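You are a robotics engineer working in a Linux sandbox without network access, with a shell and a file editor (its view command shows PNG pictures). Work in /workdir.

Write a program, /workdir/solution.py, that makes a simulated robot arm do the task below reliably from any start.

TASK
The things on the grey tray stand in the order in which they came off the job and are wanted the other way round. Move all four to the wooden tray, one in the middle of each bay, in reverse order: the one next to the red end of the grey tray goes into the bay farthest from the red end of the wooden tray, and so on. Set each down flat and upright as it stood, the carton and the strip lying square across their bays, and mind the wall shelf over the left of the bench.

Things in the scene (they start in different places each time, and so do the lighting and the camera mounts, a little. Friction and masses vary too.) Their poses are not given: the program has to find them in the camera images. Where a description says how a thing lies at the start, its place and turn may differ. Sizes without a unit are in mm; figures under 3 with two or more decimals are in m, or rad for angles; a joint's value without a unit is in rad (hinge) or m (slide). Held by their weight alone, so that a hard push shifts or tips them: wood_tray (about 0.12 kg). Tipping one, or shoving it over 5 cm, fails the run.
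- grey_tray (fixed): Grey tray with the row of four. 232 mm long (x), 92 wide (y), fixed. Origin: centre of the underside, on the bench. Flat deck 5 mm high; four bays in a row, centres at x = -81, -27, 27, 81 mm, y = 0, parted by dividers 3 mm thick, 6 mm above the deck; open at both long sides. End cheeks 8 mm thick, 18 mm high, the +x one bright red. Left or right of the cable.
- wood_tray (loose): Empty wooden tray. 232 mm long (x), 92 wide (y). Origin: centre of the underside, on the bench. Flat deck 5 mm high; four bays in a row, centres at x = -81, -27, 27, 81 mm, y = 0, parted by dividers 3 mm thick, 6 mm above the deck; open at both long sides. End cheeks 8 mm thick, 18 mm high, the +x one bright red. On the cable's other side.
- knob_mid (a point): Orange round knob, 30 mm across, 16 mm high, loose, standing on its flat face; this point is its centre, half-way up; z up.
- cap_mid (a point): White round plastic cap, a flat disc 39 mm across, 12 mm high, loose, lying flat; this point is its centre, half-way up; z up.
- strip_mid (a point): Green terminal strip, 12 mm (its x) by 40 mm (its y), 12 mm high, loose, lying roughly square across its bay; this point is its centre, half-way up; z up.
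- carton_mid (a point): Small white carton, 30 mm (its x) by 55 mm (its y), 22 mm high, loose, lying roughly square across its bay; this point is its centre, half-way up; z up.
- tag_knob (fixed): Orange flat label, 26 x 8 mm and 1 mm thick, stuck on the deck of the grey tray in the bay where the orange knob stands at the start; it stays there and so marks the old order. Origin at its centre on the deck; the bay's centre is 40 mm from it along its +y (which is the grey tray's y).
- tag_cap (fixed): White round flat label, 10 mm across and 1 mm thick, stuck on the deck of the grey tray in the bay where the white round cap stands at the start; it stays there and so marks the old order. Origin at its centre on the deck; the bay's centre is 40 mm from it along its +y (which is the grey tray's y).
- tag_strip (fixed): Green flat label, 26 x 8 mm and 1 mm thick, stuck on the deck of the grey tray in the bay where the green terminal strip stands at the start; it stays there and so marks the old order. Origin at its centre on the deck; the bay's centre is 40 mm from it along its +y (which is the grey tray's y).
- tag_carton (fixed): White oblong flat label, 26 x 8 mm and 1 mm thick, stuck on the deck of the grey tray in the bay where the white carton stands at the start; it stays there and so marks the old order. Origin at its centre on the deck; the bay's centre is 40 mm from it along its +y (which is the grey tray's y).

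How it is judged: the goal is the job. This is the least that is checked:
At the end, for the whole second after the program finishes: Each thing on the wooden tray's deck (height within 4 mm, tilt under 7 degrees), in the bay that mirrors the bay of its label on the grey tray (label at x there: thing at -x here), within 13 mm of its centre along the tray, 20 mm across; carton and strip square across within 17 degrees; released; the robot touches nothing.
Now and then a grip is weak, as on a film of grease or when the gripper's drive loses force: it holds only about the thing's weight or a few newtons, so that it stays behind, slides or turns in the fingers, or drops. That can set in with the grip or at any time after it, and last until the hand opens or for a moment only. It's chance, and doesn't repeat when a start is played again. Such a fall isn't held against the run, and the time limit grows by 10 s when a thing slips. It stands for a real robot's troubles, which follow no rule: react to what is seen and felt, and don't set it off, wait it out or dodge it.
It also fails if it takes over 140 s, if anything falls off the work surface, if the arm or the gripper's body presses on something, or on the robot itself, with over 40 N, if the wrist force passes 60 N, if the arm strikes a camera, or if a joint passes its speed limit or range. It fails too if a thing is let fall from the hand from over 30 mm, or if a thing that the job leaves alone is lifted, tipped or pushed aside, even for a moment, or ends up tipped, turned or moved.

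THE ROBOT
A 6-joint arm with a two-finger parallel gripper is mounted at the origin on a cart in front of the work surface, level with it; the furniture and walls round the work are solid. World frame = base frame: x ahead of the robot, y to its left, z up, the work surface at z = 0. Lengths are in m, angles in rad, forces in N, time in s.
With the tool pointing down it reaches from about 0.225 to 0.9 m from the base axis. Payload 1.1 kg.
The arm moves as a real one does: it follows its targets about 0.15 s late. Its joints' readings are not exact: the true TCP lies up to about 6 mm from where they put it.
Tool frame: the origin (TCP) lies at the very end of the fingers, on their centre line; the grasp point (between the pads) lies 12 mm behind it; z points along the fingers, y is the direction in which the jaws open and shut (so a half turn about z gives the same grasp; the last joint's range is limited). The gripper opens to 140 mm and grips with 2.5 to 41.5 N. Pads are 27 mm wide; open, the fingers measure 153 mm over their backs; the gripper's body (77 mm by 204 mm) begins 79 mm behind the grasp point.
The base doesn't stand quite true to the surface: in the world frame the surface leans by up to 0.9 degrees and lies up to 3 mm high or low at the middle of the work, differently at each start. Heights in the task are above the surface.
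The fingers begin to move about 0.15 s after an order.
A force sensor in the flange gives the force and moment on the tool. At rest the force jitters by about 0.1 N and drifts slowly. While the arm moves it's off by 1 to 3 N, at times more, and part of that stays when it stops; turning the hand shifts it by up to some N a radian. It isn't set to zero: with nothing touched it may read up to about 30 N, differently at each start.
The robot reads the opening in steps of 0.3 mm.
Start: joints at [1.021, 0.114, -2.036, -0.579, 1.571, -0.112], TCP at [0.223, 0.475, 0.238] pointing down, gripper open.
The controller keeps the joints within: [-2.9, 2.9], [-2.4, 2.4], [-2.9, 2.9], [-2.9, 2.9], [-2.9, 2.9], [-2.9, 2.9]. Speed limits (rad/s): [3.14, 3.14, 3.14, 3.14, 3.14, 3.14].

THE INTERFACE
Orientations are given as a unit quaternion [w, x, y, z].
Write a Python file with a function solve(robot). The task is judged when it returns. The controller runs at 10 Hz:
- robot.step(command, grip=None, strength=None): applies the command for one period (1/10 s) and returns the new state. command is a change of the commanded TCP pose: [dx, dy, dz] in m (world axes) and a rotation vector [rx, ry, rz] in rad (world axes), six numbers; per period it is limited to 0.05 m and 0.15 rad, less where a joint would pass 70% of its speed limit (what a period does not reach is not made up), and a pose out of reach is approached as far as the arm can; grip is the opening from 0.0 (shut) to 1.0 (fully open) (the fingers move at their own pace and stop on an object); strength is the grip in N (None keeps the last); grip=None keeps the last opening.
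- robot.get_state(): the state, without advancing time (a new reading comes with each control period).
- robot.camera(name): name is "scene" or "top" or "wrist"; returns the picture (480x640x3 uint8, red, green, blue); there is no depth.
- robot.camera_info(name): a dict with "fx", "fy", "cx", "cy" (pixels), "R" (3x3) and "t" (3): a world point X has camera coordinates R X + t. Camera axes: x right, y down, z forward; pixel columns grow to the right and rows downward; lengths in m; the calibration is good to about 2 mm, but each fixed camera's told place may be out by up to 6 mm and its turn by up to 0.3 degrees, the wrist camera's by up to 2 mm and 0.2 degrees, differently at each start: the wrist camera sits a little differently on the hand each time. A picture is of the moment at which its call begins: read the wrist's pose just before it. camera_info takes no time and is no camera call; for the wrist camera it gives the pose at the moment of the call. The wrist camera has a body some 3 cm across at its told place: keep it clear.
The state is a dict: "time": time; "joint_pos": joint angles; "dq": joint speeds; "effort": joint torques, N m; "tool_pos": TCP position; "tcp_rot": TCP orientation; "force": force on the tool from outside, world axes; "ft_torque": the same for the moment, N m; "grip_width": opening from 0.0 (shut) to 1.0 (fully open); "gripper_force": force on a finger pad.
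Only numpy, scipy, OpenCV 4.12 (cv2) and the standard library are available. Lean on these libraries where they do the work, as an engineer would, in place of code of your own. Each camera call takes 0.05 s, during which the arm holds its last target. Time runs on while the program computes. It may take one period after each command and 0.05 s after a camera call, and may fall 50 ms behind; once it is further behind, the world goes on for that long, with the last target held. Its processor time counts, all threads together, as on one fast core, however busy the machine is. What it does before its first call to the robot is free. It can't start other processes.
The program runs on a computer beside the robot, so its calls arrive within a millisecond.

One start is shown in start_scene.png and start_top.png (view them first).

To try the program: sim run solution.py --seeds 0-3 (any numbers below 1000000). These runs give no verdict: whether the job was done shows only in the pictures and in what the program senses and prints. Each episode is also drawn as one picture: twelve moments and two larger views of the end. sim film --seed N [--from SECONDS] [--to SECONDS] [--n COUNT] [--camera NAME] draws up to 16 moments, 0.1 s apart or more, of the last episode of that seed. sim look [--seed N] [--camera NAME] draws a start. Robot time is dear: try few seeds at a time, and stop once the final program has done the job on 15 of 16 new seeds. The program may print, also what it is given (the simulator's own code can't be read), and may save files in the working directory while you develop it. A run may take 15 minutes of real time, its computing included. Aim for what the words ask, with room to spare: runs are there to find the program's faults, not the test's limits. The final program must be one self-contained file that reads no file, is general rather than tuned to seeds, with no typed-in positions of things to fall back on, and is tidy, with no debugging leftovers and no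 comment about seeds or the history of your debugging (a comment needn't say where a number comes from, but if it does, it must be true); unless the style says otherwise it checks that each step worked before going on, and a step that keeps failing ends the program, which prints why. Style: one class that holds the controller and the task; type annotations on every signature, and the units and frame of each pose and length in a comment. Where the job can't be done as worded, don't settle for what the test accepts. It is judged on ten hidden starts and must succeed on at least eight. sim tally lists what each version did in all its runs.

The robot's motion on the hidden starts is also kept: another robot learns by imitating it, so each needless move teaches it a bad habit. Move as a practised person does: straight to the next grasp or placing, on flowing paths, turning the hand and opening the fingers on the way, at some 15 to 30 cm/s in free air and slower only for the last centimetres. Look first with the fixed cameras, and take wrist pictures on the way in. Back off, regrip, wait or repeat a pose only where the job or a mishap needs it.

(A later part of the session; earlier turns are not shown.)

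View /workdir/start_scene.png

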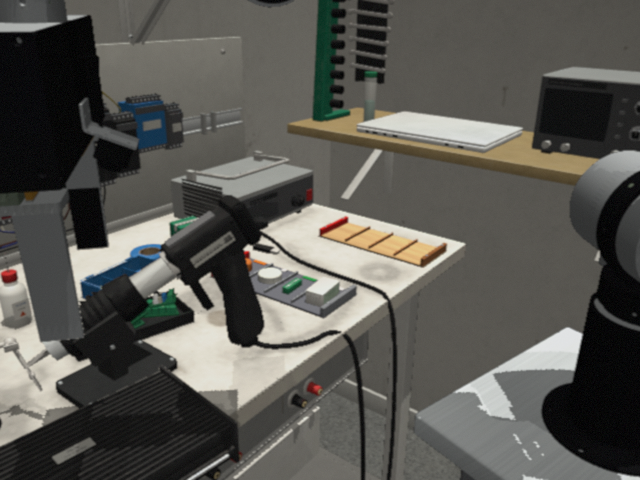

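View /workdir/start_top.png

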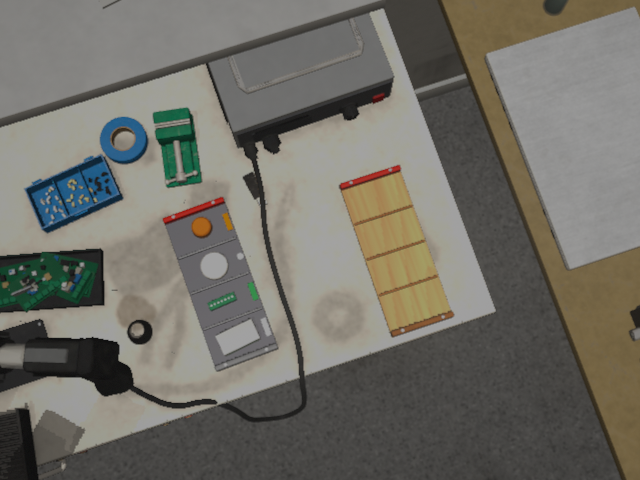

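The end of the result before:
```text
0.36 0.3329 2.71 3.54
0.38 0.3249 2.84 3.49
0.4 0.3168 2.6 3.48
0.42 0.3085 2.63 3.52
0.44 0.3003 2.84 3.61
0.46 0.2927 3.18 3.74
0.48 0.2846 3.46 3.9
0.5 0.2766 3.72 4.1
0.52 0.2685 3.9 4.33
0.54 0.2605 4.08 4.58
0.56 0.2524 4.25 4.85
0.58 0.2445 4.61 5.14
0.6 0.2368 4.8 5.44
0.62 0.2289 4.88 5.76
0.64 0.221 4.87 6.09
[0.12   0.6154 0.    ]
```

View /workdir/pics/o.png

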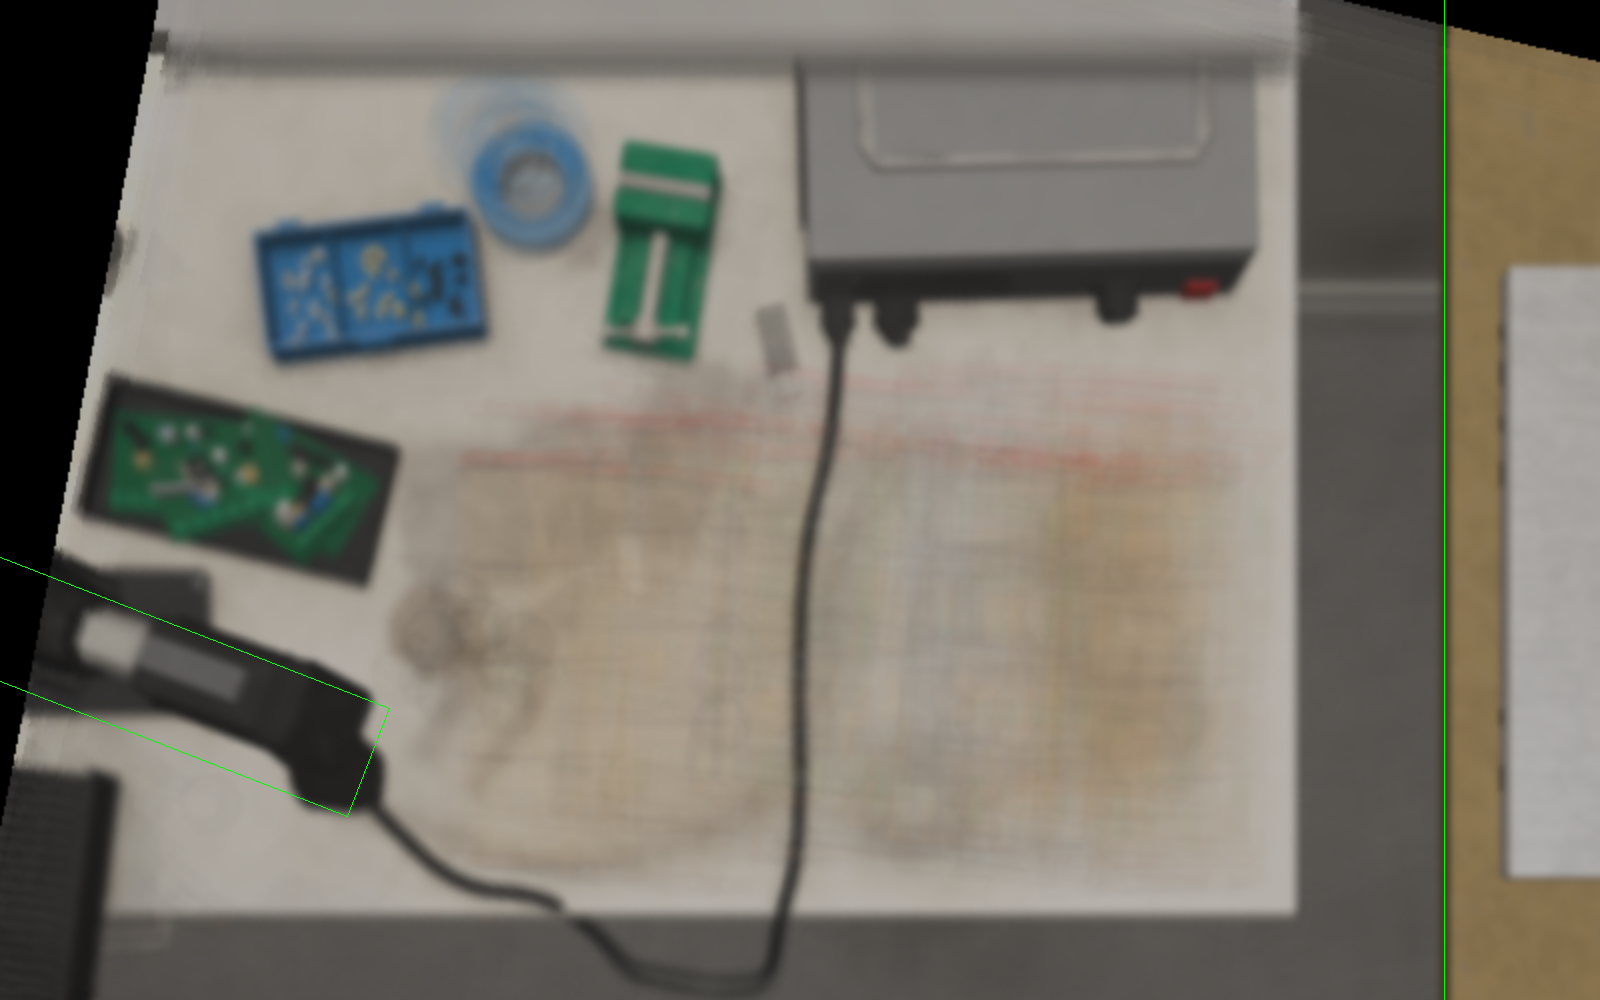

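```bash
cd /workdir; cat > solution.py <<'E'
"""Move four things from the grey tray to the wooden tray, in reverse order.

The top camera finds the bench, the trays and the things; the wrist camera refines them on the
way in. Each grasp is chosen so that the wide gripper body clears the bench's fittings.

Lengths are in m, angles in rad, forces in N, times in s. Poses are in the world frame:
  flat pose  [x, y, z, yaw]              centre of the underside of something that lies level
  hand pose  [x, y, z, yaw, tilt, roll]  TCP; tilt about the jaws' axis, then roll about tool x
Other arrays:
  outline  rows [x, y, z, nx, ny, nz, foot, r, g, b] in the object's frame: a point of an upper
           edge, its outward normal, the height at which the wall below it ends, and the colour
           weights that are higher inside the edge than outside
  grasp    [turn, tilt, roll, lift, shift, gap]: the hand's yaw from the thing's, its tilt and
           roll, the fingertips' height over the thing's underside, the hand's offset along the
           thing's y, and the room left between each pad and the thing
  boxes    rows [x, y, z, yaw, hx, hy, hz]: centre, turn about z and half sizes
"""
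from __future__ import annotations

from itertools import product
from typing import Any

import cv2
import numpy as np
from numpy.lib.stride_tricks import sliding_window_view
from scipy.optimize import linear_sum_assignment
from scipy.spatial.transform import Rotation

Array = np.ndarray
View = dict[str, Array]  # a picture (NaN where nothing can be seen) and its camera
Colour = tuple[float, float, float]

RED, WARM, GREEN = (1.0, -1.5, 0.5), (1.0, 0.0, -1.0), (-1.5, 1.5, 0.0)
WHITE, LIGHT, DARK = (0.0, 0.0, 1.0), (0.5, 0.5, 0.0), (-0.5, -0.5, 0.0)
BORDER = 80  # px of blank added round each picture

# Things: size (m, own x, y, z), colour, and for the round ones the radius of the flat top (m).
SIZE = {"knob": (0.030, 0.030, 0.016), "cap": (0.039, 0.039, 0.012),
        "strip": (0.012, 0.040, 0.012), "carton": (0.030, 0.055, 0.022)}
COLOUR = {"knob": WARM, "cap": WHITE, "strip": GREEN, "carton": WHITE, "grey": DARK, "wood": WARM}
ROUND = {"knob": 0.0141, "cap": 0.0191}

# Trays (m, tray frame).
BAYS = (-0.081, -0.027, 0.027, 0.081)
DECK, CHEEK, HALF_LENGTH, HALF_WIDTH = 0.005, 0.018, 0.116, 0.046
TRAY_WALLS = np.array([(x, 0, 0.0055, 0, 0.0015, HALF_WIDTH, 0.0055) for x in (-0.054, 0, 0.054)]
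                      + [(x, 0, 0.009, 0, 0.004, HALF_WIDTH, 0.009) for x in (-0.112, 0.112)])
BAY_ORDER = (3, 0, 2, 1)  # each pick lies across from the placing before it

# The bench frame: origin at its front right corner, x towards the wall, y to the left.
BENCH_SEARCH = np.array([0.44, -0.285, 0.0, 0.262])  # flat pose round which the corner is sought
FITTINGS = np.array([  # keep-out boxes (m, bench frame), measured with the cameras and by touch
    (0.119, 0.618, 0.104, -0.367, 0.029, 0.130, 0.104),  # heat gun
    (0.440, 0.155, 0.047, 0.0, 0.100, 0.125, 0.047),     # power unit
    (0.455, 0.155, 0.061, 0.0, 0.075, 0.105, 0.061),     # its handle
    (0.150, -0.192, 0.085, 0.0, 0.400, 0.150, 0.085),    # side shelf and the space below it
    (0.435, 0.600, 0.500, 0.0, 0.150, 0.550, 0.100)])    # wall shelf
BENCH_MIDDLE = 0.27  # m, bench y half-way between the heat gun and the side shelf

# The hand (m, tool frame).
STROKE, PAD_HALF, FINGER = 0.140, 0.0135, 0.0065
HAND = np.array([(0, 0, -0.146, 0, 0.025, 0.102, 0.044),             # body
                 (0, 0, -0.097, 0, 0.022, 0.068, 0.006),             # finger carriages
                 (-0.038, 0, -0.108, 0, 0.014, 0.016, 0.020),        # bracket
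                 (0.077, -0.010, -0.173, 0, 0.018, 0.018, 0.018),    # camera
                 (0, 0, -0.230, 0, 0.028, 0.028, 0.045)])            # wrist
PAD_LOOK = np.array([0.00154, -0.00109, -0.0024])  # mean offset of the pads' dark outline
LAG = np.array([0.9, 0.38, 0.09])  # share of each of the last three moves not yet carried out

ROOM, FINGER_ROOM = 0.011, 0.0025  # m wanted round the fittings, and between fingers and trays
CARRY, LOOK = 0.060, 0.115         # m, TCP over the bench when carrying and when looking round
STRAIGHT = 0.022                   # m of vertical motion at each end of a route
SPEED, CREEP, ACCEL = 0.28, 0.018, 0.8  # m/s, m/s, m/s^2
TURN_LENGTH = 0.24                 # m of path that one rad of turning counts as
GRIP, TOUCH, BUMP = 20.0, 4.0, 14.0  # N
ATTEMPTS = 4


class TrayReverser:
    """Perception, grasp planning, motion control and the task's sequence."""

    def __init__(self, robot: Any) -> None:
        self.robot = robot
        self.state = robot.get_state()
        position, rotation = self._tool()
        yaw = np.arctan2(rotation[1, 0], rotation[0, 0])
        self.hand = np.r_[position, yaw, 0.0, 0.0]  # hand pose last asked for
        self.sent = (position, Rotation.from_matrix(rotation))  # the controller's target
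        self.moves = np.zeros((3, 3))  # m, world: the last three moves, newest first
        self.trim = np.zeros(3)  # m, world: added to the target to cancel the servo's offset
        self.free_force = np.array(self.state["force"])  # N, world: reading with nothing touched
        self.opening = STROKE  # m
        self.route = self.hand[None]  # hand poses
        self.times = self.left = np.zeros(1)  # s from the route's start; m still to go
        self.clock = self.stamp = 0.0  # s along the route; robot time of the last step on it
        self.mount = np.zeros(3)  # m, tool frame: correction of the wrist camera's place
        self.poses: dict[str, Array] = {}  # flat poses of the bench, the trays and the things
        self.bay: dict[str, float] = {}  # m, wooden tray's x at which each thing belongs
        self.outlines = {name: self._outline(name) for name in [*COLOUR, "bench"]}
        self.registered = False  # whether the wrist camera has corrected the top camera's map
        self.held: str | None = None
        self.held_width = 0.0  # m
        self.room = ROOM  # m, grows after a bump

    # ---------------------------------------------------------------- the task

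    def run(self) -> None:
        """Do the job. Raises RuntimeError, with the reason, if it has to give up."""
        todo = self._survey()
        self._calibrate_mount()
        for _ in range(ATTEMPTS):
            for name in todo:
                self._transfer(name)
            todo = self._inspect()
            if not todo:
                return
        raise RuntimeError(f"still out of place: {', '.join(todo)}")

    def _transfer(self, name: str) -> None:
        """Bring one thing to its bay, starting again from wherever a mishap leaves it."""
        for _ in range(ATTEMPTS):
            try:
                if not self.held:
                    pick, place = self._plan(name)
                    self._pick(name, pick)
                self._place(name, place)
                return
            except RuntimeError as mishap:
                print(f"{name}: {mishap}")
            if not self.held:
                self._find(name)
                if self._in_bay(name):
                    return
        raise RuntimeError(f"the {name} is not in its bay after {ATTEMPTS} attempts")

    def _pick(self, name: str, grasp: Array) -> None:
        width = float(self._width(name, grasp))
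        opening = width + 2 * grasp[5]
        self._start_route(self._hand_pose(name, self.poses[name], grasp), opening)
        self._follow(self.left[0] - STRAIGHT if self.hand[2] < CARRY / 2 else self.left[0])
        self.opening = opening
        for left in (0.13, 0.05):  # m still to go
            self._follow(left)
            view = self._look("wrist")
            self._sight_tray(view, self._nearest_tray(self.poses[name]))
            seen = self._sight_thing(view, name, 0.008)
            self._retarget(self._hand_pose(name, self.poses[name], grasp))
        if not seen:
            self._brake()
            raise RuntimeError("not seen where it was expected")
        if self._follow(0.0, feel=True):
            if self.hand[2] - self.route[-1, 2] > 0.004:
                raise RuntimeError("a finger came down on something")
            self.hand[2] += 0.0015
        self._move_fingers(0.0)
        self.held_width = self.state["grip_width"] * STROKE
        if abs(self.held_width - width) > 0.004:
            self._move_fingers(opening)
            raise RuntimeError(f"the fingers closed to {self.held_width * 1000:.0f} mm")
        self.held = name

    def _place(self, name: str, grasp: Array) -> None:
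        press = np.array([0, 0, -0.001, 0, 0, 0])  # m, world
        self._start_route(self._hand_pose(name, self._target(name), grasp) + press, self.held_width)
        for left in (0.13, 0.05):  # m still to go
            self._follow(left)
            self._sight_tray(self._look("wrist"), "wood")
            self._retarget(self._hand_pose(name, self._target(name), grasp) + press)
        touched = self._follow(0.0, feel=True)
        for _ in range(5):
            if touched:
                break
            self._step(self.hand + press)
            touched = self._touches()
        self.held = None
        self.poses[name] = self._target(name)
        self._move_fingers(self.held_width + 2 * min(grasp[5], 0.006))
        if not self._sight_thing(self._look("wrist"), name, 0.012) or not self._in_bay(name):
            raise RuntimeError("not seen in the middle of its bay after the release")

    def _inspect(self) -> list[str]:
        """Lift the hand clear and return the things that are not in their bays."""
        self._rise(LOOK)
        view = self._look("wrist")
        self._sight_tray(view, "wood")
        for name in self.bay:
            if self._in_sight(view, name) and not self._sight_thing(view, name, 0.012):
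                self._find(name)
        return [name for name in self.bay if not self._in_bay(name)]

    def _find(self, name: str) -> None:
        """Look for a thing near where it was last known: first from low down, then from higher."""
        for height in (CARRY, LOOK):
            self._rise(height)
            self._move_fingers(max(self.opening, 0.06))
            view = self._look("wrist")
            if self._sight_thing(view, name, 0.02) or self._scan(view, name):
                return
        raise RuntimeError(f"the {name} cannot be found standing upright")

    def _target(self, name: str) -> Array:
        """Flat pose in which the thing belongs."""
        return self._offset(self.poses["wood"], (self.bay[name], 0, DECK))

    def _in_bay(self, name: str) -> bool:
        along, across, _ = self._local(self._target(name), self.poses[name])
        turn = 0.0 if name in ROUND else self._wrap(self.poses[name][3] - self.poses["wood"][3])
        return abs(along) < 0.0065 and abs(across) < 0.012 and abs(turn) < 0.17

    # ---------------------------------------------------------------- finding things

    def _survey(self) -> list[str]:
        """Map the scene with the top camera; return the things in the order of moving."""
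        view = self._look("top")
        score, bench = self._search(view, "bench", BENCH_SEARCH, 0.025, (0.0,))
        if score < 0.4:
            raise RuntimeError("the bench's corner is not seen")
        self.poses["bench"] = self._fit(view, "bench", bench, bench, (0.01, 0.01, 1e-5, 0.1))
        self._survey_trays(self._without_cable(view))
        names = list(SIZE)
        found = [[self._search(view, name, self._offset(self.poses["grey"], (x, 0, DECK)), 0.012,
                               self._turns(name, 0.27)) for name in names] for x in BAYS]
        scores = np.array([[score for score, _ in row] for row in found])
        chosen = linear_sum_assignment(-scores)[1]
        for bay, column in enumerate(chosen):
            name, (score, pose) = names[column], found[bay][column]
            if score < 0.35:
                raise RuntimeError(f"the {name} is not seen on the grey tray")
            self.poses[name] = self._fit(view, name, pose, pose, (0.01, 0.01, 1e-5, 0.2))
            self.bay[name] = -BAYS[bay]
        return [names[chosen[bay]] for bay in BAY_ORDER]

    def _survey_trays(self, view: View) -> None:
        """Find each tray from its red cheek; the warmer deck is the wooden one."""
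        log = np.nan_to_num(np.log(view["image"]))
        red = cv2.morphologyEx(np.uint8(log @ RED > 0.6), cv2.MORPH_CLOSE, np.ones((15, 15)))
        trays = []
        for contour in cv2.findContours(red, cv2.RETR_EXTERNAL, cv2.CHAIN_APPROX_SIMPLE)[0]:
            points = self._unproject(view, contour[:, 0], CHEEK)[:, :2]
            centre, (a, b), angle = cv2.minAreaRect(np.float32(points))
            if not (0.06 < max(a, b) < 0.11 and min(a, b) < 0.022):
                continue
            yaw = self._wrap(np.radians(angle) + (np.pi / 2 if a > b else 0.0))
            guesses = [self._offset(np.r_[centre, 0, yaw + flip], (0.004 - HALF_LENGTH, 0, 0))
                       for flip in (0, np.pi)]
            _, pose = max((self._search(view, name, guess, 0.012, np.linspace(-0.075, 0.075, 7))
                           for name in ("grey", "wood") for guess in guesses), key=lambda f: f[0])
            deck = [self._offset(pose, (x, 0.035, DECK))[:3] for x in np.linspace(-0.1, 0.1, 25)]
            u, v = self._project(view, np.array(deck)).round().astype(int).T
            trays.append((np.mean(log[v, u] @ WARM), pose))
        if len(trays) != 2:
            raise RuntimeError(f"{len(trays)} trays are seen instead of two")
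        for name, (_, pose) in zip(("grey", "wood"), sorted(trays, key=lambda t: t[0])):
            self.poses[name] = self._fit(view, name, pose, pose, (0.01, 0.01, 1e-5, 0.1))

    def _calibrate_mount(self) -> None:
        """Correct the wrist camera's place from where it sees the black pads of the open hand."""
        view = self._look("wrist", hide_hand=False)
        position, rotation = self._tool()
        points, tangents = [], []
        for side in (-1, 1):
            corners = np.array([(x * 0.01333, side * STROKE / 2, z) for x, z in
                                ((1, -0.055), (1, 0), (-1, 0), (-1, -0.055))]) + PAD_LOOK
            for a, b in zip(corners, corners[1:]):
                points += list(a + np.outer(np.linspace(0.12, 0.88, 12), b - a))
                tangents += [(b - a) * side] * 12
        shift = np.zeros(3)  # m, tool frame
        for reach in (7, 4, 2):
            world = (np.array(points) + shift) @ rotation.T + position
            pixels, normals = self._edges(view, world, np.array(tangents) @ rotation.T)
            shift += self._align(view, world, pixels, normals, np.tile(DARK, (len(world), 1)),
                                 list(rotation.T), reach, -shift, np.full(3, 0.002))
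        self.mount = -np.clip(shift, -0.003, 0.003)

    def _sight_tray(self, view: View, name: str) -> None:
        """Refine a tray's pose; the first sighting also corrects the rest of the map."""
        view = self._without_cable(view)
        old = self.poses[name]
        score, pose = self._search(view, name, old, 0.008 if self.registered else 0.02, (0.0,))
        if score < 0.2:
            return
        spread = (0.002, 0.002, 0.0015, 0.01) if self.registered else (0.01, 0.01, 0.004, 0.02)
        pose = self._fit(view, name, pose, old, spread)
        if not self.registered:
            self.poses = {key: p + np.r_[(pose - old)[:3], 0] for key, p in self.poses.items()}
            self.registered = True
        self.poses[name] = pose

    def _sight_thing(self, view: View, name: str, radius: float) -> bool:
        """Refine a thing's pose if it is seen within radius (m) of where it is expected."""
        score, pose = self._search(view, name, self._rested(self.poses[name]), radius,
                                   self._turns(name, 0.27))
        if score < 0.35:
            return False
        pose = self._rested(pose)
        self.poses[name] = self._fit(view, name, pose, pose, (0.01, 0.01, 1e-5, 0.2))
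        return True

    def _scan(self, view: View, name: str) -> bool:
        """Search the neighbourhood of a lost thing, at any turn, in a picture of half the size."""
        small = dict(view, image=cv2.resize(view["image"], None, fx=0.5, fy=0.5),
                     focal=view["focal"] / 2, centre=view["centre"] / 2 - 0.25)
        last = self.poses[name]
        spots = [self._rested(last + (x, y, 0, 0))
                 for x, y in product(np.linspace(-0.1, 0.1, 5), repeat=2)]
        found = [self._search(small, name, spot, 0.027, self._turns(name, np.pi / 2, 0.17))
                 for spot in spots]
        others = np.array([self.poses[other][:2] for other in SIZE if other != name])
        found = [(score, pose) for score, pose in found
                 if np.linalg.norm(others - pose[:2], axis=1).min() > 0.02]
        best = sorted(found, key=lambda f: -f[0])[:4]
        _, self.poses[name] = max((self._search(view, name, self._rested(pose), 0.006,
                                                self._turns(name, 0.09, 0.045))
                                   for _, pose in best), key=lambda f: f[0])
        if self._sight_thing(view, name, 0.004):
            return True
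        self.poses[name] = last
        return False

    def _in_sight(self, view: View, name: str) -> bool:
        """Whether most of the outline of the thing's expected place is in the picture."""
        pixels = self._silhouette(view, name, self.poses[name])[1]
        return bool(np.isfinite(self._sample(view, pixels[None])).mean() > 0.8)

    def _nearest_tray(self, pose: Array) -> str:
        return min(("grey", "wood"), key=lambda tray: abs(self._local(self.poses[tray], pose)[1]))

    def _rested(self, pose: Array) -> Array:
        """The flat pose at the height of the deck or the bench under it."""
        tray = self.poses[self._nearest_tray(pose)]
        x, y, _ = self._local(tray, pose)
        on_deck = abs(x) < HALF_LENGTH and abs(y) < HALF_WIDTH
        return np.r_[pose[:2], tray[2] + (DECK if on_deck else 0.0), pose[3]]

    @staticmethod
    def _turns(name: str, most: float, step: float = 0.09) -> Array:
        count = 0 if name in ROUND else round(most / step)
        return np.arange(-count, count + 1) * step

    # ---------------------------------------------------------------- matching outlines

    def _look(self, camera: str, hide_hand: bool = True) -> View:
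        position, rotation = self._tool()
        info = self.robot.camera_info(camera)
        image = cv2.GaussianBlur(np.float32(self.robot.camera(camera)) + 5, (0, 0), 0.6)
        axes = np.array(info["R"])
        view = {"image": np.pad(image, ((BORDER,), (BORDER,), (0,)), constant_values=np.nan),
                "axes": axes, "eye": -axes.T @ info["t"],
                "focal": np.array([info["fx"], info["fy"]]),
                "centre": np.array([info["cx"], info["cy"]]) + BORDER}
        if camera == "wrist" and hide_hand:
            view["eye"] += rotation @ self.mount
            half = self.state["grip_width"] * STROKE / 2
            parts = [[(x, side * (half + y), z) for x in (-0.015, 0.015) for y, z in
                      ((-0.001, 0.001), (0.007, 0.001), (-0.001, -0.092), (0.016, -0.092))]
                     for side in (-1, 1)]
            parts.append(list(product((-0.025, 0.025), (-0.102, 0.102), (-0.12, -0.086))))
            for part in parts:  # m, tool frame
                pixels = self._project(view, np.array(part) @ rotation.T + position)
                cv2.fillConvexPoly(view["image"], cv2.convexHull(np.int32(pixels)), (np.nan,) * 3)
        return view

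    @staticmethod
    def _without_cable(view: View) -> View:
        """Blank out thin dark lines, which could pass for the edge of a tray."""
        image = view["image"].copy()
        bright = np.nan_to_num(np.maximum(image[..., 0], image[..., 1]))
        size = int(0.010 * view["focal"][0] / view["eye"][2]) | 1
        around = cv2.morphologyEx(bright, cv2.MORPH_CLOSE, np.ones((size, size)))
        image[cv2.dilate(np.uint8(bright < 0.55 * around), np.ones((3, 3))) > 0] = np.nan
        return dict(view, image=image)

    @staticmethod
    def _outline(name: str) -> Array:
        def edge(a: Any, b: Any, top: float, foot: float, colour: Colour, count: int) -> Array:
            """Rows for the edge from a to b (m, own x and y), the inside on its left."""
            run = np.subtract(b, a)
            tx, ty = run / np.linalg.norm(run)
            return np.c_[a + np.outer((np.arange(count) + 0.5) / count, run),
                         np.tile([top, ty, -tx, 0, foot, *colour], (count, 1))]

        if name == "bench":
            return np.vstack([edge((0, 0), (0.3, 0), 0, 0, LIGHT, 30),
                              edge((0, 0.42), (0, 0), 0, 0, LIGHT, 40)])
        colour = COLOUR[name]
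        if name in ROUND:
            angles, top = np.linspace(0, 2 * np.pi, 48, endpoint=False), SIZE[name][2]
            normals = np.c_[np.cos(angles), np.sin(angles)]
            return np.c_[normals * ROUND[name], np.full(48, top), normals,
                         np.tile([0, top, *colour], (48, 1))]
        if name in SIZE:
            x, y, top = SIZE[name]
            corners = np.array([(1, -1), (1, 1), (-1, 1), (-1, -1), (1, -1)]) * (x / 2, y / 2)
            return np.vstack([edge(a, b, top, top, colour, round(np.linalg.norm(b - a) / 0.0025))
                              for a, b in zip(corners, corners[1:])])
        x, y = HALF_LENGTH, HALF_WIDTH
        walls = name == "grey"  # dark walls continue the grey tray's outline but not a coloured one
        side, end = (0.0, 0.0) if walls else (DECK, CHEEK)
        return np.vstack([edge((-0.105, -y), (0.105, -y), DECK, side, colour, 40),
                          edge((0.105, y), (-0.105, y), DECK, side, colour, 40),
                          edge((-x, 0.042), (-x, -0.042), CHEEK, end, colour, 18),
                          edge((x, -0.042), (x, 0.042), CHEEK, CHEEK, RED, 18),
                          edge((0.108, 0.042), (0.108, -0.042), CHEEK, CHEEK, RED, 18),
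                          edge((0.109, -y), (0.115, -y), CHEEK, CHEEK, RED, 3),
                          edge((0.115, y), (0.109, y), CHEEK, CHEEK, RED, 3)])

    def _silhouette(self, view: View, name: str, pose: Array) -> tuple[Array, Array, Array]:
        """An outline at a flat pose: world points, their pixels, and outward image normals."""
        outline, turn = self.outlines[name], self._about_z(pose[3])
        points, normals = outline[:, :3] @ turn.T + pose[:3], outline[:, 3:6] @ turn.T
        facing = ((view["eye"] - points) * normals).sum(1) > 0
        points[facing, 2] = pose[2] + outline[facing, 6]
        return points, *self._edges(view, points, np.cross((0, 0, 1), normals))

    def _edges(self, view: View, points: Array, tangents: Array) -> tuple[Array, Array]:
        pixels = self._project(view, points)
        du, dv = (self._project(view, points + 1e-3 * tangents) - pixels).T
        return pixels, np.c_[-dv, du] / np.hypot(du, dv)[:, None]

    def _search(self, view: View, name: str, pose: Array, radius: float,
                turns: Any) -> tuple[float, Array]:
        """Best score (0 to 1) and flat pose of an outline, slid up to radius (m) and turned."""
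        scale = view["focal"][0] / np.linalg.norm(view["eye"] - pose[:3])  # px/m
        reach = min(int(radius * scale) + 1, BORDER // 2 - 2)
        windows = sliding_window_view(view["image"], (2 * reach + 1,) * 2, axis=(0, 1))
        limit = np.array(windows.shape[1::-1]) - 1
        colours = np.float32(self.outlines[name][:, 7:])
        best = (-1.0, pose)
        for turn in turns:
            trial = pose + (0, 0, 0, turn)
            points, pixels, normals = self._silhouette(view, name, trial)
            corners = [np.round(pixels + s * normals).astype(int) - reach for s in (-1.3, 1.3)]
            kept = np.all([(c >= 0) & (c <= limit) for c in corners], axis=(0, 2))
            inner, outer = (windows[c[kept, 1], c[kept, 0]] for c in corners)
            step = (np.einsum("ncij,nc->nij", inner - outer, colours[kept])
                    / np.maximum(inner[:, 1], outer[:, 1]))
            seen = np.maximum(np.isfinite(step).sum(0), 0.7 * len(points))
            scores = np.nansum(step / (np.abs(step) + 0.12), axis=0) / seen
            row, column = np.unravel_index(scores.argmax(), scores.shape)
            if scores[row, column] > best[0]:
                middle = points.mean(0, keepdims=True)
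                pixel = self._project(view, middle) + (column - reach, row - reach)
                trial[:3] += (self._unproject(view, pixel, middle[0, 2]) - middle)[0]
                best = (float(scores[row, column]), trial)
        return best

    def _fit(self, view: View, name: str, pose: Array, prior: Array, spread: Any) -> Array:
        """Flat pose that lays an outline on the picture's edges, held to prior within spread."""
        for reach in (4, 3, 2):
            points, pixels, normals = self._silhouette(view, name, pose)
            motions = [*np.eye(3), np.cross((0, 0, 1), points - pose[:3]) * (name not in ROUND)]
            pose = pose + self._align(view, points, pixels, normals, self.outlines[name][:, 7:],
                                      motions, reach, prior - pose, np.array(spread))
        return pose

    def _align(self, view: View, points: Array, pixels: Array, normals: Array, colours: Array,
               motions: list[Array], reach: int, prior: Array, spread: Array) -> Array:
        """How much of each motion takes the points onto the edges found within reach (px)."""
        along = np.arange(-reach - 1, reach + 1.25, 0.5)
        samples = self._sample(view, pixels[:, None] + along[:, None] * normals[:, None])
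        profile = np.einsum("nsc,nc->ns", samples, colours)
        drop = np.nan_to_num(profile[:, :-4] - profile[:, 4:])
        peak = np.clip(drop.argmax(1), 1, drop.shape[1] - 2)
        a, b, c = (drop[np.arange(len(peak)), peak + k] for k in (-1, 0, 1))
        good = np.isfinite(profile).all(1) & (peak == drop.argmax(1)) & (b > 3)
        miss = (along[peak + 2] + 0.25 * (a - c) / np.minimum(a - 2 * b + c, -1e-6))[good]
        slope = np.stack([((self._project(view, points + 1e-4 * m) - pixels) * normals).sum(1)
                          for m in motions], axis=1)[good] / 1e-4
        amounts, weights = np.zeros(len(motions)), np.ones(len(miss))
        for _ in range(5):
            amounts = np.linalg.solve(slope.T * weights @ slope + np.diag(spread ** -2.0),
                                      slope.T * weights @ miss + prior / spread ** 2)
            weights = (1 + ((miss - slope @ amounts) / (0.35 * reach)) ** 2) ** -2.0
        return amounts

    @staticmethod
    def _sample(view: View, pixels: Array) -> Array:
        return cv2.remap(view["image"], np.float32(pixels), None, cv2.INTER_LINEAR,
                         borderMode=cv2.BORDER_REPLICATE)

    @staticmethod
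    def _project(view: View, points: Array) -> Array:
        local = (points - view["eye"]) @ view["axes"].T
        return local[:, :2] / np.maximum(local[:, 2:], 1e-3) * view["focal"] + view["centre"]

    @staticmethod
    def _unproject(view: View, pixels: Array, height: float) -> Array:
        """World points at the given z (m) that are seen at the pixels."""
        rays = np.c_[(pixels - view["centre"]) / view["focal"], np.ones(len(pixels))] @ view["axes"]
        return view["eye"] + rays * (height - view["eye"][2]) / rays[:, 2:]

    # ---------------------------------------------------------------- choosing grasps

    def _plan(self, name: str) -> tuple[Array, Array]:
        """The plainest pair of grasps, for picking and for placing, that has room at both ends.

        The thing keeps its place in the fingers, so both share the tilt and the lift, and for
        an oblong thing the pair of faces held.
        """
        source, target = self.poses[name], self._target(name)
        source[3] = target[3] + self._wrap(source[3] - target[3])
        if name in ROUND:
            source[3] = self.poses[self._nearest_tray(source)][3]
            turn_sets = [np.linspace(-np.pi / 2, np.pi / 2, 17)]
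        else:
            turn_sets = [np.array([0.0]), np.array([-np.pi / 2, np.pi / 2])]
        depth = SIZE[name][2]
        lifts = [0.005] + [0.009, 0.015] if depth > 0.02 else [0.003, 0.008]
        families = [(np.abs(turns).min() + 2 * abs(tilt) + 0.025 * (lift > lifts[0]) / (depth - lift),
                     turns, tilt, lift)
                    for turns in turn_sets for lift in lifts
                    for tilt in (0.0, 0.18, -0.18, 0.35, -0.35, -0.52)]
        best = (np.inf, None, None)
        for base, turns, tilt, lift in sorted(families, key=lambda f: f[0]):
            if base >= best[0]:
                break
            picks, pick_costs = self._options(name, source, turns, tilt, lift, picking=True)
            places, place_costs = self._options(name, target, turns, tilt, lift, picking=False)
            pick_yaws, place_yaws = source[3] + picks[:, :1], target[3] + places[:, 0]
            costs = (base + pick_costs[:, None] + place_costs + 0.3 * np.abs(pick_yaws - place_yaws)
                     + 0.1 * np.abs(pick_yaws - self.hand[3]))
            i, j = np.unravel_index(costs.argmin(), costs.shape)
            if costs[i, j] < best[0]:
                best = (costs[i, j], picks[i], places[j])
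        return best[1], best[2]

    def _options(self, name: str, pose: Array, turns: Array, tilt: float, lift: float,
                 picking: bool) -> tuple[Array, Array]:
        """For each turn, the cheapest grasp of a thing at a flat pose, and its cost."""
        shifts = (0.0, 0.005, -0.005) + ((0.010, -0.010) if picking else ())
        grasps = np.array(list(product(turns, [tilt], (0.0, 0.06, -0.06), [lift], shifts,
                                       (0.007, 0.003))))
        turn, _, roll, _, shift, gap = grasps.T
        costs = 0.4 * np.abs(turn) + 10 * np.abs(roll) + 150 * (0.007 - gap)
        costs += np.abs(shift) * (60 if picking else 100)
        if picking:
            gap += np.abs(shift * np.cos(turn))
            costs += 200 * np.abs(shift * np.sin(turn))
        hands, openings = self._hand_pose(name, pose, grasps), self._width(name, grasps) + 2 * gap
        clutter = [self._placed(TRAY_WALLS, self.poses[self._nearest_tray(pose)])]
        for other in SIZE.keys() - {name}:
            half = np.array(SIZE[other]) / 2
            clutter.append(self._placed(np.r_[0, 0, half[2], 0, half][None], self.poses[other]))
        fingers = self._clearance(hands, openings, np.vstack(clutter), FINGER_ROOM, body=False)
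        costs += 3000 * (FINGER_ROOM - fingers) + 800 * (self.room - self._room(hands, openings))
        costs = costs.reshape(len(turns), -1)
        rows, cheapest = np.arange(len(turns)), costs.argmin(1)
        return grasps.reshape(len(turns), -1, 6)[rows, cheapest], costs[rows, cheapest]

    @staticmethod
    def _width(name: str, grasp: Array) -> Array:
        """The thing's size (m) between the pads."""
        return np.where(np.abs(grasp[..., 0]) < np.pi / 4, SIZE[name][1], SIZE[name][0])

    def _hand_pose(self, name: str, pose: Array, grasp: Array) -> Array:
        """Hand pose for each grasp of a thing at a flat pose."""
        turn, tilt, roll, lift, shift, _ = grasp.T
        yaw = pose[3] + turn
        ahead = np.clip(0.02 * tilt, -0.007, 0.007)  # brings a tilted pad's low corner to the middle
        rise = PAD_HALF * np.abs(np.sin(tilt)) + self._width(name, grasp) / 2 * np.abs(np.sin(roll))
        return np.stack([pose[0] + ahead * np.cos(yaw) - shift * np.sin(pose[3]),
                         pose[1] + ahead * np.sin(yaw) + shift * np.cos(pose[3]),
                         pose[2] + lift + rise, yaw, tilt, roll], axis=-1)

    def _room(self, hands: Array, openings: Array) -> Array:
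        """Room (m) between the hand and the bench's fittings, counted up to what is wanted."""
        return self._clearance(hands, openings, self._placed(FITTINGS, self.poses["bench"]), self.room)

    def _clearance(self, hands: Array, openings: Array, boxes: Array, enough: float,
                   body: bool = True) -> Array:
        """For each hand pose and opening (m), its separation (m) from the boxes, up to enough."""
        fingers = np.tile([0, 0, -0.045, 0, PAD_HALF, FINGER / 2, 0.045], (len(hands), 2, 1))
        fingers[..., 1] = np.outer(openings + FINGER, (-0.5, 0.5))
        parts = np.hstack([fingers, np.tile(HAND, (len(hands), 1, 1))]) if body else fingers
        tool = self._rotation(hands).as_matrix()
        axes = Rotation.from_euler("z", -boxes[:, 3:4]).as_matrix()
        centres = hands[:, None, :3] + parts[..., :3] @ tool.transpose(0, 2, 1)
        # Separating axes, in each box's frame: its own three first, the rest only where needed.
        apart = np.einsum("bij,hpbj->hpbi", axes, centres[:, :, None] - boxes[:, :3])
        turned = axes @ tool[:, None]
        extent = np.einsum("hbij,hpj->hpbi", np.abs(turned), parts[..., 4:])
        gaps = (np.abs(apart) - extent - boxes[:, 4:]).max(-1)
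        h, p, b = np.nonzero(gaps < enough)
        edges = turned[h, b].transpose(0, 2, 1)
        lines = np.hstack([edges, np.cross(edges[:, None], np.eye(3)[:, None]).reshape(-1, 9, 3)])
        spans = (np.abs(lines @ apart[h, p, b, :, None]) - np.abs(lines) @ boxes[b, 4:, None]
                 - np.abs(lines @ turned[h, b]) @ parts[h, p, 4:, None])[..., 0]
        lengths = np.linalg.norm(lines, axis=-1)
        spans = np.where(lengths > 0.01, spans / np.maximum(lengths, 0.01), -np.inf)
        gaps[h, p, b] = np.maximum(gaps[h, p, b], spans.max(1, initial=-np.inf))
        return np.minimum(gaps.min((1, 2)), enough)

    # ---------------------------------------------------------------- routes

    def _start_route(self, goal: Array, opening: float) -> None:
        """Up, across and down to a hand pose, by the shortest way that has room."""
        height = self.poses["bench"][2] + CARRY
        start, end = self.hand.copy(), goal.copy()
        start[2], end[2] = max(start[2], height), max(end[2], height)
        exits = [[], [self._aside(start, 0.05)], [self._aside(start, 0.09)]]
        if start[2] > end[2] + 0.05:
            level = np.r_[end[:2], start[2], end[3:]]
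            exits += [[start + share * (level - start)] for share in (0.4, 0.55, 0.7, 0.85)]
        entries = [[], [self._aside(end, 0.05)], [self._aside(end, 0.09)]]
        ways = [np.array([self.hand, start, *a, *b, end, goal]) for a, b in product(exits, entries)]
        best = (-np.inf, None)
        for way in sorted(ways, key=lambda w: self._lengths(w).sum()):
            path = self._rounded(way)
            checked = np.vstack([path[::4], goal])
            room = self._room(checked, np.full(len(checked), opening))
            if room.min() > best[0] + 0.001:
                best = (room.min(), path)
            if room.min() > min(room[0], room[-1]) - 0.001:
                break
        if best[0] < 0.002:
            raise RuntimeError("there is no room for the hand")
        self._time_route(best[1], landing=True)

    def _rise(self, height: float) -> None:
        """Straight up until the TCP is at least height (m) over the bench."""
        lift = self.poses["bench"][2] + height - self.hand[2]
        if lift > 0.015:
            self._time_route(self._rounded(np.array([self.hand, self.hand + (0, 0, lift, 0, 0, 0)])),
                             landing=False)
            self._follow(0.0)
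            self._step(self.hand)

    def _aside(self, hand: Array, distance: float) -> Array:
        """The hand pose moved by distance (m) towards the middle of the bench."""
        bench = self.poses["bench"]
        side = np.sign(BENCH_MIDDLE - self._local(bench, hand)[1])
        return hand + np.r_[self._about_z(bench[3])[:, 1] * side * distance, 0, 0, 0]

    @staticmethod
    def _lengths(path: Array) -> Array:
        """Length (m) of each step of a path of hand poses, turning included."""
        return np.linalg.norm(np.diff(path, axis=0) * np.repeat((1, TURN_LENGTH), 3), axis=1)

    def _rounded(self, way: Array) -> Array:
        """Closely spaced hand poses along a chain of them, with its corners rounded."""
        way = way[np.r_[True, self._lengths(way) > 1e-4]]
        lengths = self._lengths(way)
        cuts = np.minimum(0.09, lengths / 2)
        cuts[[0, -1]] = np.clip(lengths[[0, -1]] - STRAIGHT, lengths[[0, -1]] / 4, 0.09)
        reaches = np.diff(way, axis=0) * (cuts / lengths)[:, None]
        u = np.linspace(0, 1, 20)[:, None]
        bends = [corner - (1 - u) ** 2 * before + u ** 2 * after
                 for corner, before, after in zip(way[1:-1], reaches, reaches[1:])]
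        path = np.vstack([way[0], *bends, way[-1]])
        done = np.r_[0, np.cumsum(self._lengths(path))]
        marks = np.linspace(0, done[-1], int(done[-1] / 0.002) + 3)
        return np.stack([np.interp(marks, done, column) for column in path.T], axis=1)

    def _time_route(self, path: Array, landing: bool) -> None:
        steps = self._lengths(path)
        done = np.cumsum(steps) - steps / 2
        left = steps.sum() - done
        speeds = np.minimum(np.sqrt(2 * ACCEL * np.minimum(done, left)), SPEED)
        if landing:
            speeds = np.minimum(speeds, CREEP + 4.5 * np.maximum(left - 0.002, 0))
        self.route, self.times = path, np.r_[0, np.cumsum(steps / speeds)]
        self.left = np.r_[np.cumsum(steps[::-1])[::-1], 0]
        self.clock, self.stamp = 0.0, np.inf

    def _retarget(self, goal: Array) -> None:
        """Bend the rest of the route so that it ends at a corrected hand pose."""
        ready = np.interp(-0.018, -self.left, self.times)
        share = np.clip((self.times - self.clock) / max(ready - self.clock, 0.2), 0, 1)
        self.route = self.route + share[:, None] * (goal - self.route[-1])

    # ---------------------------------------------------------------- control

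    def _follow(self, left: float, feel: bool = False) -> bool:
        """Go on until left (m) of the route remains; with feel, stop on a touch and say so."""
        until = np.interp(-left, -self.left, self.times)
        while self.clock < until:
            now = self.robot.get_state()["time"]
            self._advance(np.clip(now - self.stamp, 0.1, 0.13))
            self.stamp = now
            if feel and self._touches():
                return True
            self._check_force()
            self._check_hold()
        return False

    def _advance(self, seconds: float) -> None:
        self.clock = float(np.clip(self.clock + seconds, 0, self.times[-1]))
        self._step(np.array([np.interp(self.clock, self.times, c) for c in self.route.T]))

    def _brake(self) -> None:
        for seconds in (0.05, 0.02, 0.0):
            self._advance(seconds)

    def _touches(self) -> bool:
        """Whether the hand has come down on something; if so, it stops at that height."""
        low = self.hand[2] - self.route[-1, 2] < STRAIGHT
        if not low or self.state["force"][2] - self.free_force[2] < TOUCH:
            return False
        self.hand[2] = self.state["tool_pos"][2]
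        return True

    def _check_force(self) -> None:
        """Track the force sensor's drift; after a bump, back off along the route."""
        change = self.state["force"] - self.free_force
        if np.linalg.norm(change) > BUMP and self.clock > 0.25:
            for seconds in (-0.25, -0.1, -0.05):
                self._advance(seconds)
            self.room += 0.005
            raise RuntimeError(f"bumped into something with {np.linalg.norm(change):.0f} N")
        self.free_force += np.clip(0.4 * change, -0.6, 0.6)

    def _check_hold(self) -> None:
        if self.held and self.state["grip_width"] * STROKE < self.held_width - 0.006:
            name, self.held = self.held, None
            if self.left[0] - np.interp(self.clock, self.times, self.left) > 0.07:
                self.poses[name] = np.r_[self.state["tool_pos"], self.hand[3]]
            self._brake()
            raise RuntimeError("slipped out of the fingers")

    def _move_fingers(self, opening: float) -> None:
        """Set the opening (m) and wait until the fingers have got there or hold something."""
        self.opening = opening
        for count in range(15):
            before = self.state["grip_width"]
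            self._step(self.hand, servo=False)
            width = self.state["grip_width"]
            stopped = count > 1 and abs(width - before) * STROKE < 0.001
            if stopped or abs(width * STROKE - opening) < 0.0015:
                return

    def _step(self, hand: Array, servo: bool = True) -> None:
        """One control period towards a hand pose."""
        position, rotation = self.sent
        move = self._limited(hand[:3] + self.trim - position, 0.045)
        turn = self._limited((self._rotation(hand) * rotation.inv()).as_rotvec(), 0.145)
        self.state = self.robot.step(np.r_[move, turn], grip=self.opening / STROKE, strength=GRIP)
        self.sent = (position + move, Rotation.from_rotvec(turn) * rotation)
        self.moves = np.vstack([hand[:3] - self.hand[:3], self.moves[:2]])
        self.hand = hand.copy()
        free = np.linalg.norm(self.state["force"] - self.free_force) < TOUCH
        if servo and free and np.abs(self.moves).max() < 0.012:
            error = hand[:3] - LAG @ self.moves - self.state["tool_pos"]
            self.trim = np.clip(self.trim + 0.3 * error, -0.005, 0.005)

    # ---------------------------------------------------------------- geometry

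    def _tool(self) -> tuple[Array, Array]:
        """The TCP's measured position (m, world) and rotation matrix."""
        state = self.robot.get_state()
        return np.array(state["tool_pos"]), Rotation.from_quat(np.roll(state["tcp_rot"], -1)).as_matrix()

    @staticmethod
    def _rotation(hand: Array) -> Rotation:
        return Rotation.from_euler("ZYX", hand[..., 3:] * (1, -1, 1) + (0, 0, np.pi))

    @staticmethod
    def _about_z(yaw: float) -> Array:
        return Rotation.from_rotvec((0, 0, yaw)).as_matrix()

    @staticmethod
    def _wrap(angle: float) -> float:
        """The angle, give or take half turns, nearest to zero."""
        return (angle + np.pi / 2) % np.pi - np.pi / 2

    @staticmethod
    def _limited(vector: Array, most: float) -> Array:
        return vector * min(1.0, most / max(np.linalg.norm(vector), 1e-9))

    def _offset(self, pose: Array, offset: Any) -> Array:
        """A flat pose moved by an offset (m) in its own frame."""
        return np.r_[pose[:3] + self._about_z(pose[3]) @ offset, pose[3]]

    def _local(self, frame: Array, pose: Array) -> Array:
        """A pose's position (m) in the frame of a flat pose."""
        return (pose[:3] - frame[:3]) @ self._about_z(frame[3])

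    def _placed(self, boxes: Array, pose: Array) -> Array:
        """Boxes given in the frame of a flat pose, in the world frame."""
        return np.c_[boxes[:, :3] @ self._about_z(pose[3]).T + pose[:3],
                     boxes[:, 3] + pose[3], boxes[:, 4:]]


def solve(robot: Any) -> None:
    try:
        TrayReverser(robot).run()
        print("Done: all four things stand in their bays, in reverse order.")
    except RuntimeError as failure:
        print(f"Stopped: {failure}")
E
cat > offl.py <<'E'
import os;os.environ['OMP_NUM_THREADS']='1'
import numpy as np,time,sys
from u import D
import solution as S
np.set_printoptions(precision=3,suppress=True,linewidth=200)
class Mock:
    def __init__(s,d): s.d=d
    def get_state(s): return s.d['s']
    def camera_info(s,c): return s.d[c][0]
    def camera(s,c): return s.d[c][1]
def show(c,quiet=False):
    out=[]
    for n in c.todo:
        t=time.time();a,b=c._plan(n);dt=time.time()-t;txt=''
        for g,pose in ((a,c.poses[n]),(b,c._target(n))):
            h=c._hand_pose(n,pose,g);op=c._width(n,g)+2*g[5]
            fr=c._clearance(h[None],np.array([op]),c._placed(S.TRAY_WALLS,c.poses[c._nearest_tray(pose)]),.01,False)[0]
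            try:
                t=time.time();c._start_route(h,op);rr=c._room(c.route,np.full(len(c.route),op)).min();tt=c.times[-1];t=time.time()-t
            except RuntimeError: rr=-1;tt=0;t=0
            c.hand=h;out.append((c._room(h[None],np.array([op]))[0],fr,rr,dt,t))
            txt+=f" | {np.degrees(g[:3]).round()} {g[3:]*1000} room {out[-1][0]*1000:.0f} f {fr*1000:.1f} route {rr*1000:.0f} {tt:.1f}s"
        c.poses[n]=c._target(n)
        if (np.abs(a[[0,1,2,4]]).sum()+np.abs(b[[0,1,2,4]]).sum()>0 and not quiet) or min(o[2] for o in out[-2:])<.008 or min(o[1] for o in out[-2:])<.002: print('   ',n,c.bay[n],txt,round(dt,2))
    return out
if __name__=='__main__':
  A=[]
  for k,d in enumerate(D):
    c=S.TrayReverser(Mock(d));t=time.time();c.todo=c._survey();c._calibrate_mount();print(k,c.todo,c.mount*1000,round(time.time()-t,2))
    A+=show(c)
  A=np.array(A);print(A.min(0),A.max(0),np.median(A,0))
E
python3 offl.py
```

```text
0 ['carton', 'knob', 'cap', 'strip'] [ 0.86  -0.676  0.064] 0.23
1 ['strip', 'cap', 'carton', 'knob'] [ 0.568  1.206 -0.204] 0.2
    strip -0.081  | [-90. -10.   0.] [3. 0. 3.] room 11 f 5.3 route 11 4.1s | [-90. -10.   0.] [3. 0. 7.] room 11 f 6.0 route 11 2.1s 0.05
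    carton -0.027  | [  0. -20.   0.] [5. 0. 7.] room 11 f 10.0 route 11 1.9s | [  0. -20.   3.] [ 5. -5.  7.] room 7 f 8.8 route 7 1.9s 0.11
    knob 0.027  | [0. 0. 0.] [3. 0. 7.] room 11 f 10.0 route 7 1.9s | [0. 0. 0.] [3. 0. 7.] room 11 f 10.0 route 11 1.8s 0.02
2 ['cap', 'strip', 'carton', 'knob'] [ 1.106 -0.276 -0.066] 0.19
3 ['strip', 'knob', 'cap', 'carton'] [-0.274 -0.154  0.516] 0.19
    strip -0.081  | [90. 20. -3.] [3. 0. 7.] room 11 f 3.7 route 11 3.7s | [90. 20.  0.] [ 3. -5.  7.] room 11 f 6.0 route 11 2.3s 0.05
    cap -0.027  | [  0. -10.   0.] [3. 0. 7.] room 11 f 5.7 route 11 2.1s | [-11. -10.   0.] [3. 0. 7.] room 11 f 2.5 route 11 2.2s 0.06
4 ['knob', 'strip', 'cap', 'carton'] [-1.545 -0.496 -0.805] 0.19
    knob -0.081  | [0. 0. 0.] [ 3. 10. 17.] room 11 f 9.8 route 11 3.8s | [0. 0. 0.] [3. 0. 7.] room 11 f 10.0 route 11 1.8s 0.1
    strip 0.081  | [0. 0. 0.] [ 3.  5. 12.] room 11 f 6.6 route 11 1.6s | [0. 0. 0.] [3. 0. 7.] room 11 f 10.0 route 11 1.8s 0.0
    cap -0.027  | [0. 0. 0.] [ 3. 10. 17.] room 11 f 9.1 route 11 1.6s | [0. 0. 0.] [3. 0. 7.] room 11 f 10.0 route 11 1.6s 0.06
    carton 0.027  | [0. 0. 0.] [ 5. 10. 17.] room 11 f 4.8 route 11 1.6s | [0. 0. 0.] [5. 0. 7.] room 11 f 10.0 route 11 1.6s 0.01
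5 ['knob', 'carton', 'cap', 'strip'] [-0.662 -0.24  -2.113] 0.19
    knob -0.081  | [0. 0. 0.] [3. 0. 7.] room 11 f 10.0 route 7 3.4s | [0. 0. 0.] [3. 0. 7.] room 11 f 10.0 route 11 1.8s 0.02
6 ['strip', 'knob', 'carton', 'cap'] [-0.142 -0.711  1.054] 0.19
    knob 0.081  | [11. 10.  0.] [3. 0. 7.] room 11 f 6.5 route 11 1.9s | [ 0. 10.  0.] [3. 0. 7.] room 11 f 10.0 route 11 2.1s 0.06
7 ['strip', 'cap', 'knob', 'carton'] [-0.123  0.319  0.182] 0.19
    strip -0.081  | [0. 0. 0.] [ 3.  5. 12.] room 11 f 8.2 route 11 3.8s | [0. 0. 0.] [3. 0. 7.] room 11 f 10.0 route 11 1.9s 0.01
8 ['carton', 'knob', 'strip', 'cap'] [0.257 0.622 0.56 ] 0.19
9 ['cap', 'knob', 'carton', 'strip'] [-0.277 -0.964  0.112] 0.19
    cap -0.081  | [ 0. 20.  0.] [3. 0. 7.] room 11 f 5.4 route 11 3.5s | [22. 20.  0.] [3. 0. 7.] room 11 f 3.9 route 11 2.1s 0.13
    carton -0.027  | [  0. -20.   0.] [5. 0. 7.] room 11 f 9.2 route 11 1.8s | [  0. -20.   3.] [ 5. -5.  7.] room 9 f 8.8 route 9 1.8s 0.06
10 ['strip', 'carton', 'knob', 'cap'] [ 0.921  1.117 -1.349] 0.19
11 ['cap', 'carton', 'strip', 'knob'] [ 1.068 -0.849 -0.706] 0.19
12 ['carton', 'knob', 'strip', 'cap'] [-0.771  0.089  0.955] 0.19
13 ['carton', 'knob', 'cap', 'strip'] [ 0.596 -0.526 -0.073] 0.19
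14 ['cap', 'strip', 'carton', 'knob'] [-0.498  1.727  0.725] 0.19
    cap -0.081  | [0. 0. 0.] [3. 0. 7.] room 11 f 8.9 route 8 3.0s | [0. 0. 0.] [3. 0. 7.] room 11 f 10.0 route 11 2.1s 0.02
    strip 0.081  | [-90.   0.   0.] [3. 0. 7.] room 11 f 5.1 route 11 2.7s | [-90.   0.   0.] [3. 0. 7.] room 11 f 6.0 route 11 2.2s 0.04
15 ['carton', 'knob', 'strip', 'cap'] [-0.154 -1.118  0.736] 0.18
16 ['carton', 'knob', 'strip', 'cap'] [-1.326  0.286  1.317] 0.19
17 ['strip', 'cap', 'carton', 'knob'] [ 0.977 -0.303  1.297] 0.19
    strip -0.081  | [-90. -10.   0.] [3. 0. 7.] room 11 f 4.3 route 11 4.1s | [-90. -10.   0.] [3. 0. 7.] room 11 f 6.0 route 11 1.9s 0.04
    carton -0.027  | [  0. -10.   0.] [5. 0. 7.] room 11 f 4.4 route 11 1.8s | [  0. -10.   0.] [5. 0. 7.] room 11 f 8.6 route 11 1.8s 0.01
18 ['knob', 'strip', 'cap', 'carton'] [0.797 0.2   0.71 ] 0.18
    knob -0.081  | [ 0. 20.  0.] [3. 0. 7.] room 11 f 5.3 route 11 3.6s | [22. 20.  0.] [3. 0. 7.] room 11 f 4.5 route 11 2.2s 0.12
    cap -0.027  | [  0. -20.   0.] [3. 0. 7.] room 11 f 8.8 route 11 2.0s | [-11. -20.   0.] [3. 0. 7.] room 11 f 5.8 route 11 1.9s 0.1
19 ['strip', 'carton', 'knob', 'cap'] [ 0.26   1.058 -0.074] 0.18
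20 ['cap', 'carton', 'knob', 'strip'] [ 0.106 -0.237  1.564] 0.18
    cap -0.081  | [0. 0. 0.] [3. 0. 7.] room 11 f 9.2 route 6 3.0s | [0. 0. 0.] [3. 0. 7.] room 11 f 10.0 route 11 1.9s 0.02
    carton 0.081  | [-90. -20.  -3.] [15.  0.  7.] room 11 f 4.3 route 11 2.4s | [-90. -20.   3.] [15.  0.  7.] room 11 f 4.4 route 11 1.9s 0.13
    strip 0.027  | [0. 0. 0.] [ 3. -5. 12.] room 11 f 8.7 route 11 1.7s | [0. 0. 0.] [3. 0. 7.] room 11 f 10.0 route 11 1.7s 0.0
21 ['carton', 'strip', 'cap', 'knob'] [-0.229 -0.181  0.39 ] 0.19
    cap -0.027  | [  0. -20.   0.] [3. 0. 7.] room 11 f 7.7 route 11 2.1s | [-11. -20.   0.] [3. 0. 7.] room 11 f 5.8 route 11 2.0s 0.1
22 ['carton', 'knob', 'cap', 'strip'] [-0.858 -0.223  0.497] 0.18
23 ['strip', 'carton', 'knob', 'cap'] [ 0.424 -0.463 -0.912] 0.19
    strip -0.081  | [ 0.  0. -3.] [ 3. 10. 17.] room 11 f 10.0 route 11 3.8s | [0. 0. 0.] [3. 0. 7.] room 11 f 10.0 route 11 1.8s 0.02
    carton 0.081  | [0. 0. 0.] [ 5.  5. 12.] room 11 f 8.5 route 11 1.6s | [0. 0. 0.] [5. 0. 7.] room 11 f 10.0 route 11 1.8s 0.0
    knob -0.027  | [0. 0. 0.] [ 3. 10. 17.] room 11 f 9.3 route 11 1.6s | [0. 0. 0.] [3. 0. 7.] room 11 f 10.0 route 11 1.6s 0.06
    cap 0.027  | [ 0.  0. -3.] [ 3. 10. 17.] room 11 f 10.0 route 11 1.6s | [0. 0. 0.] [3. 0. 7.] room 11 f 10.0 route 11 1.6s 0.12
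24 ['knob', 'strip', 'cap', 'carton'] [-1.809  1.374 -1.053] 0.19
25 ['carton', 'cap', 'strip', 'knob'] [-0.319 -1.347 -0.618] 0.19
26 ['carton', 'strip', 'knob', 'cap'] [ 0.606  1.061 -0.482] 0.19
27 ['strip', 'cap', 'carton', 'knob'] [1.366 0.446 0.359] 0.19
28 ['carton', 'cap', 'knob', 'strip'] [ 0.847 -0.089 -1.27 ] 0.19
29 ['knob', 'strip', 'cap', 'carton'] [-1.112  0.772 -0.763] 0.19
    knob -0.081  | [0. 0. 0.] [3. 0. 7.] room 11 f 9.7 route 7 3.3s | [ 0.  0. -3.] [3. 0. 7.] room 11 f 10.0 route 11 2.1s 0.1
    cap -0.027  | [0. 0. 0.] [3. 0. 7.] room 11 f 8.7 route 11 1.8s | [0. 0. 0.] [3. 5. 7.] room 11 f 10.0 route 11 1.9s 0.06
30 ['strip', 'carton', 'cap', 'knob'] [ 0.79  -0.395  0.455] 0.19
31 ['knob', 'carton', 'cap', 'strip'] [-1.205 -1.419  0.566] 0.19
32 ['strip', 'cap', 'knob', 'carton'] [-0.336  0.358  0.802] 0.18
    strip -0.081  | [-90. -10.   0.] [3. 0. 7.] room 11 f 2.7 route 11 4.1s | [-90. -10.   0.] [3. 0. 7.] room 11 f 6.0 route 11 2.0s 0.05
    knob -0.027  | [  0. -10.   0.] [3. 0. 7.] room 11 f 5.5 route 11 1.8s | [-11. -10.   0.] [3. 0. 7.] room 11 f 3.4 route 11 1.8s 0.06
33 ['cap', 'strip', 'knob', 'carton'] [-1.921  0.012 -0.349] 0.19
    cap -0.081  | [ 0. 20.  0.] [3. 0. 7.] room 11 f 4.2 route 10 3.4s | [22. 20.  0.] [3. 0. 7.] room 11 f 3.9 route 11 1.8s 0.12
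    knob -0.027  | [0. 0. 0.] [3. 0. 7.] room 11 f 9.6 route 11 1.6s | [-11.   0.   0.] [3. 0. 7.] room 11 f 6.7 route 11 1.6s 0.02
34 ['carton', 'cap', 'strip', 'knob'] [0.98  0.629 0.142] 0.2
35 ['carton', 'strip', 'cap', 'knob'] [ 0.905 -0.499 -1.648] 0.19
[0.007 0.003 0.006 0.003 0.003] [0.011 0.01  0.011 0.132 0.043] [0.011 0.01  0.011 0.018 0.004]
```

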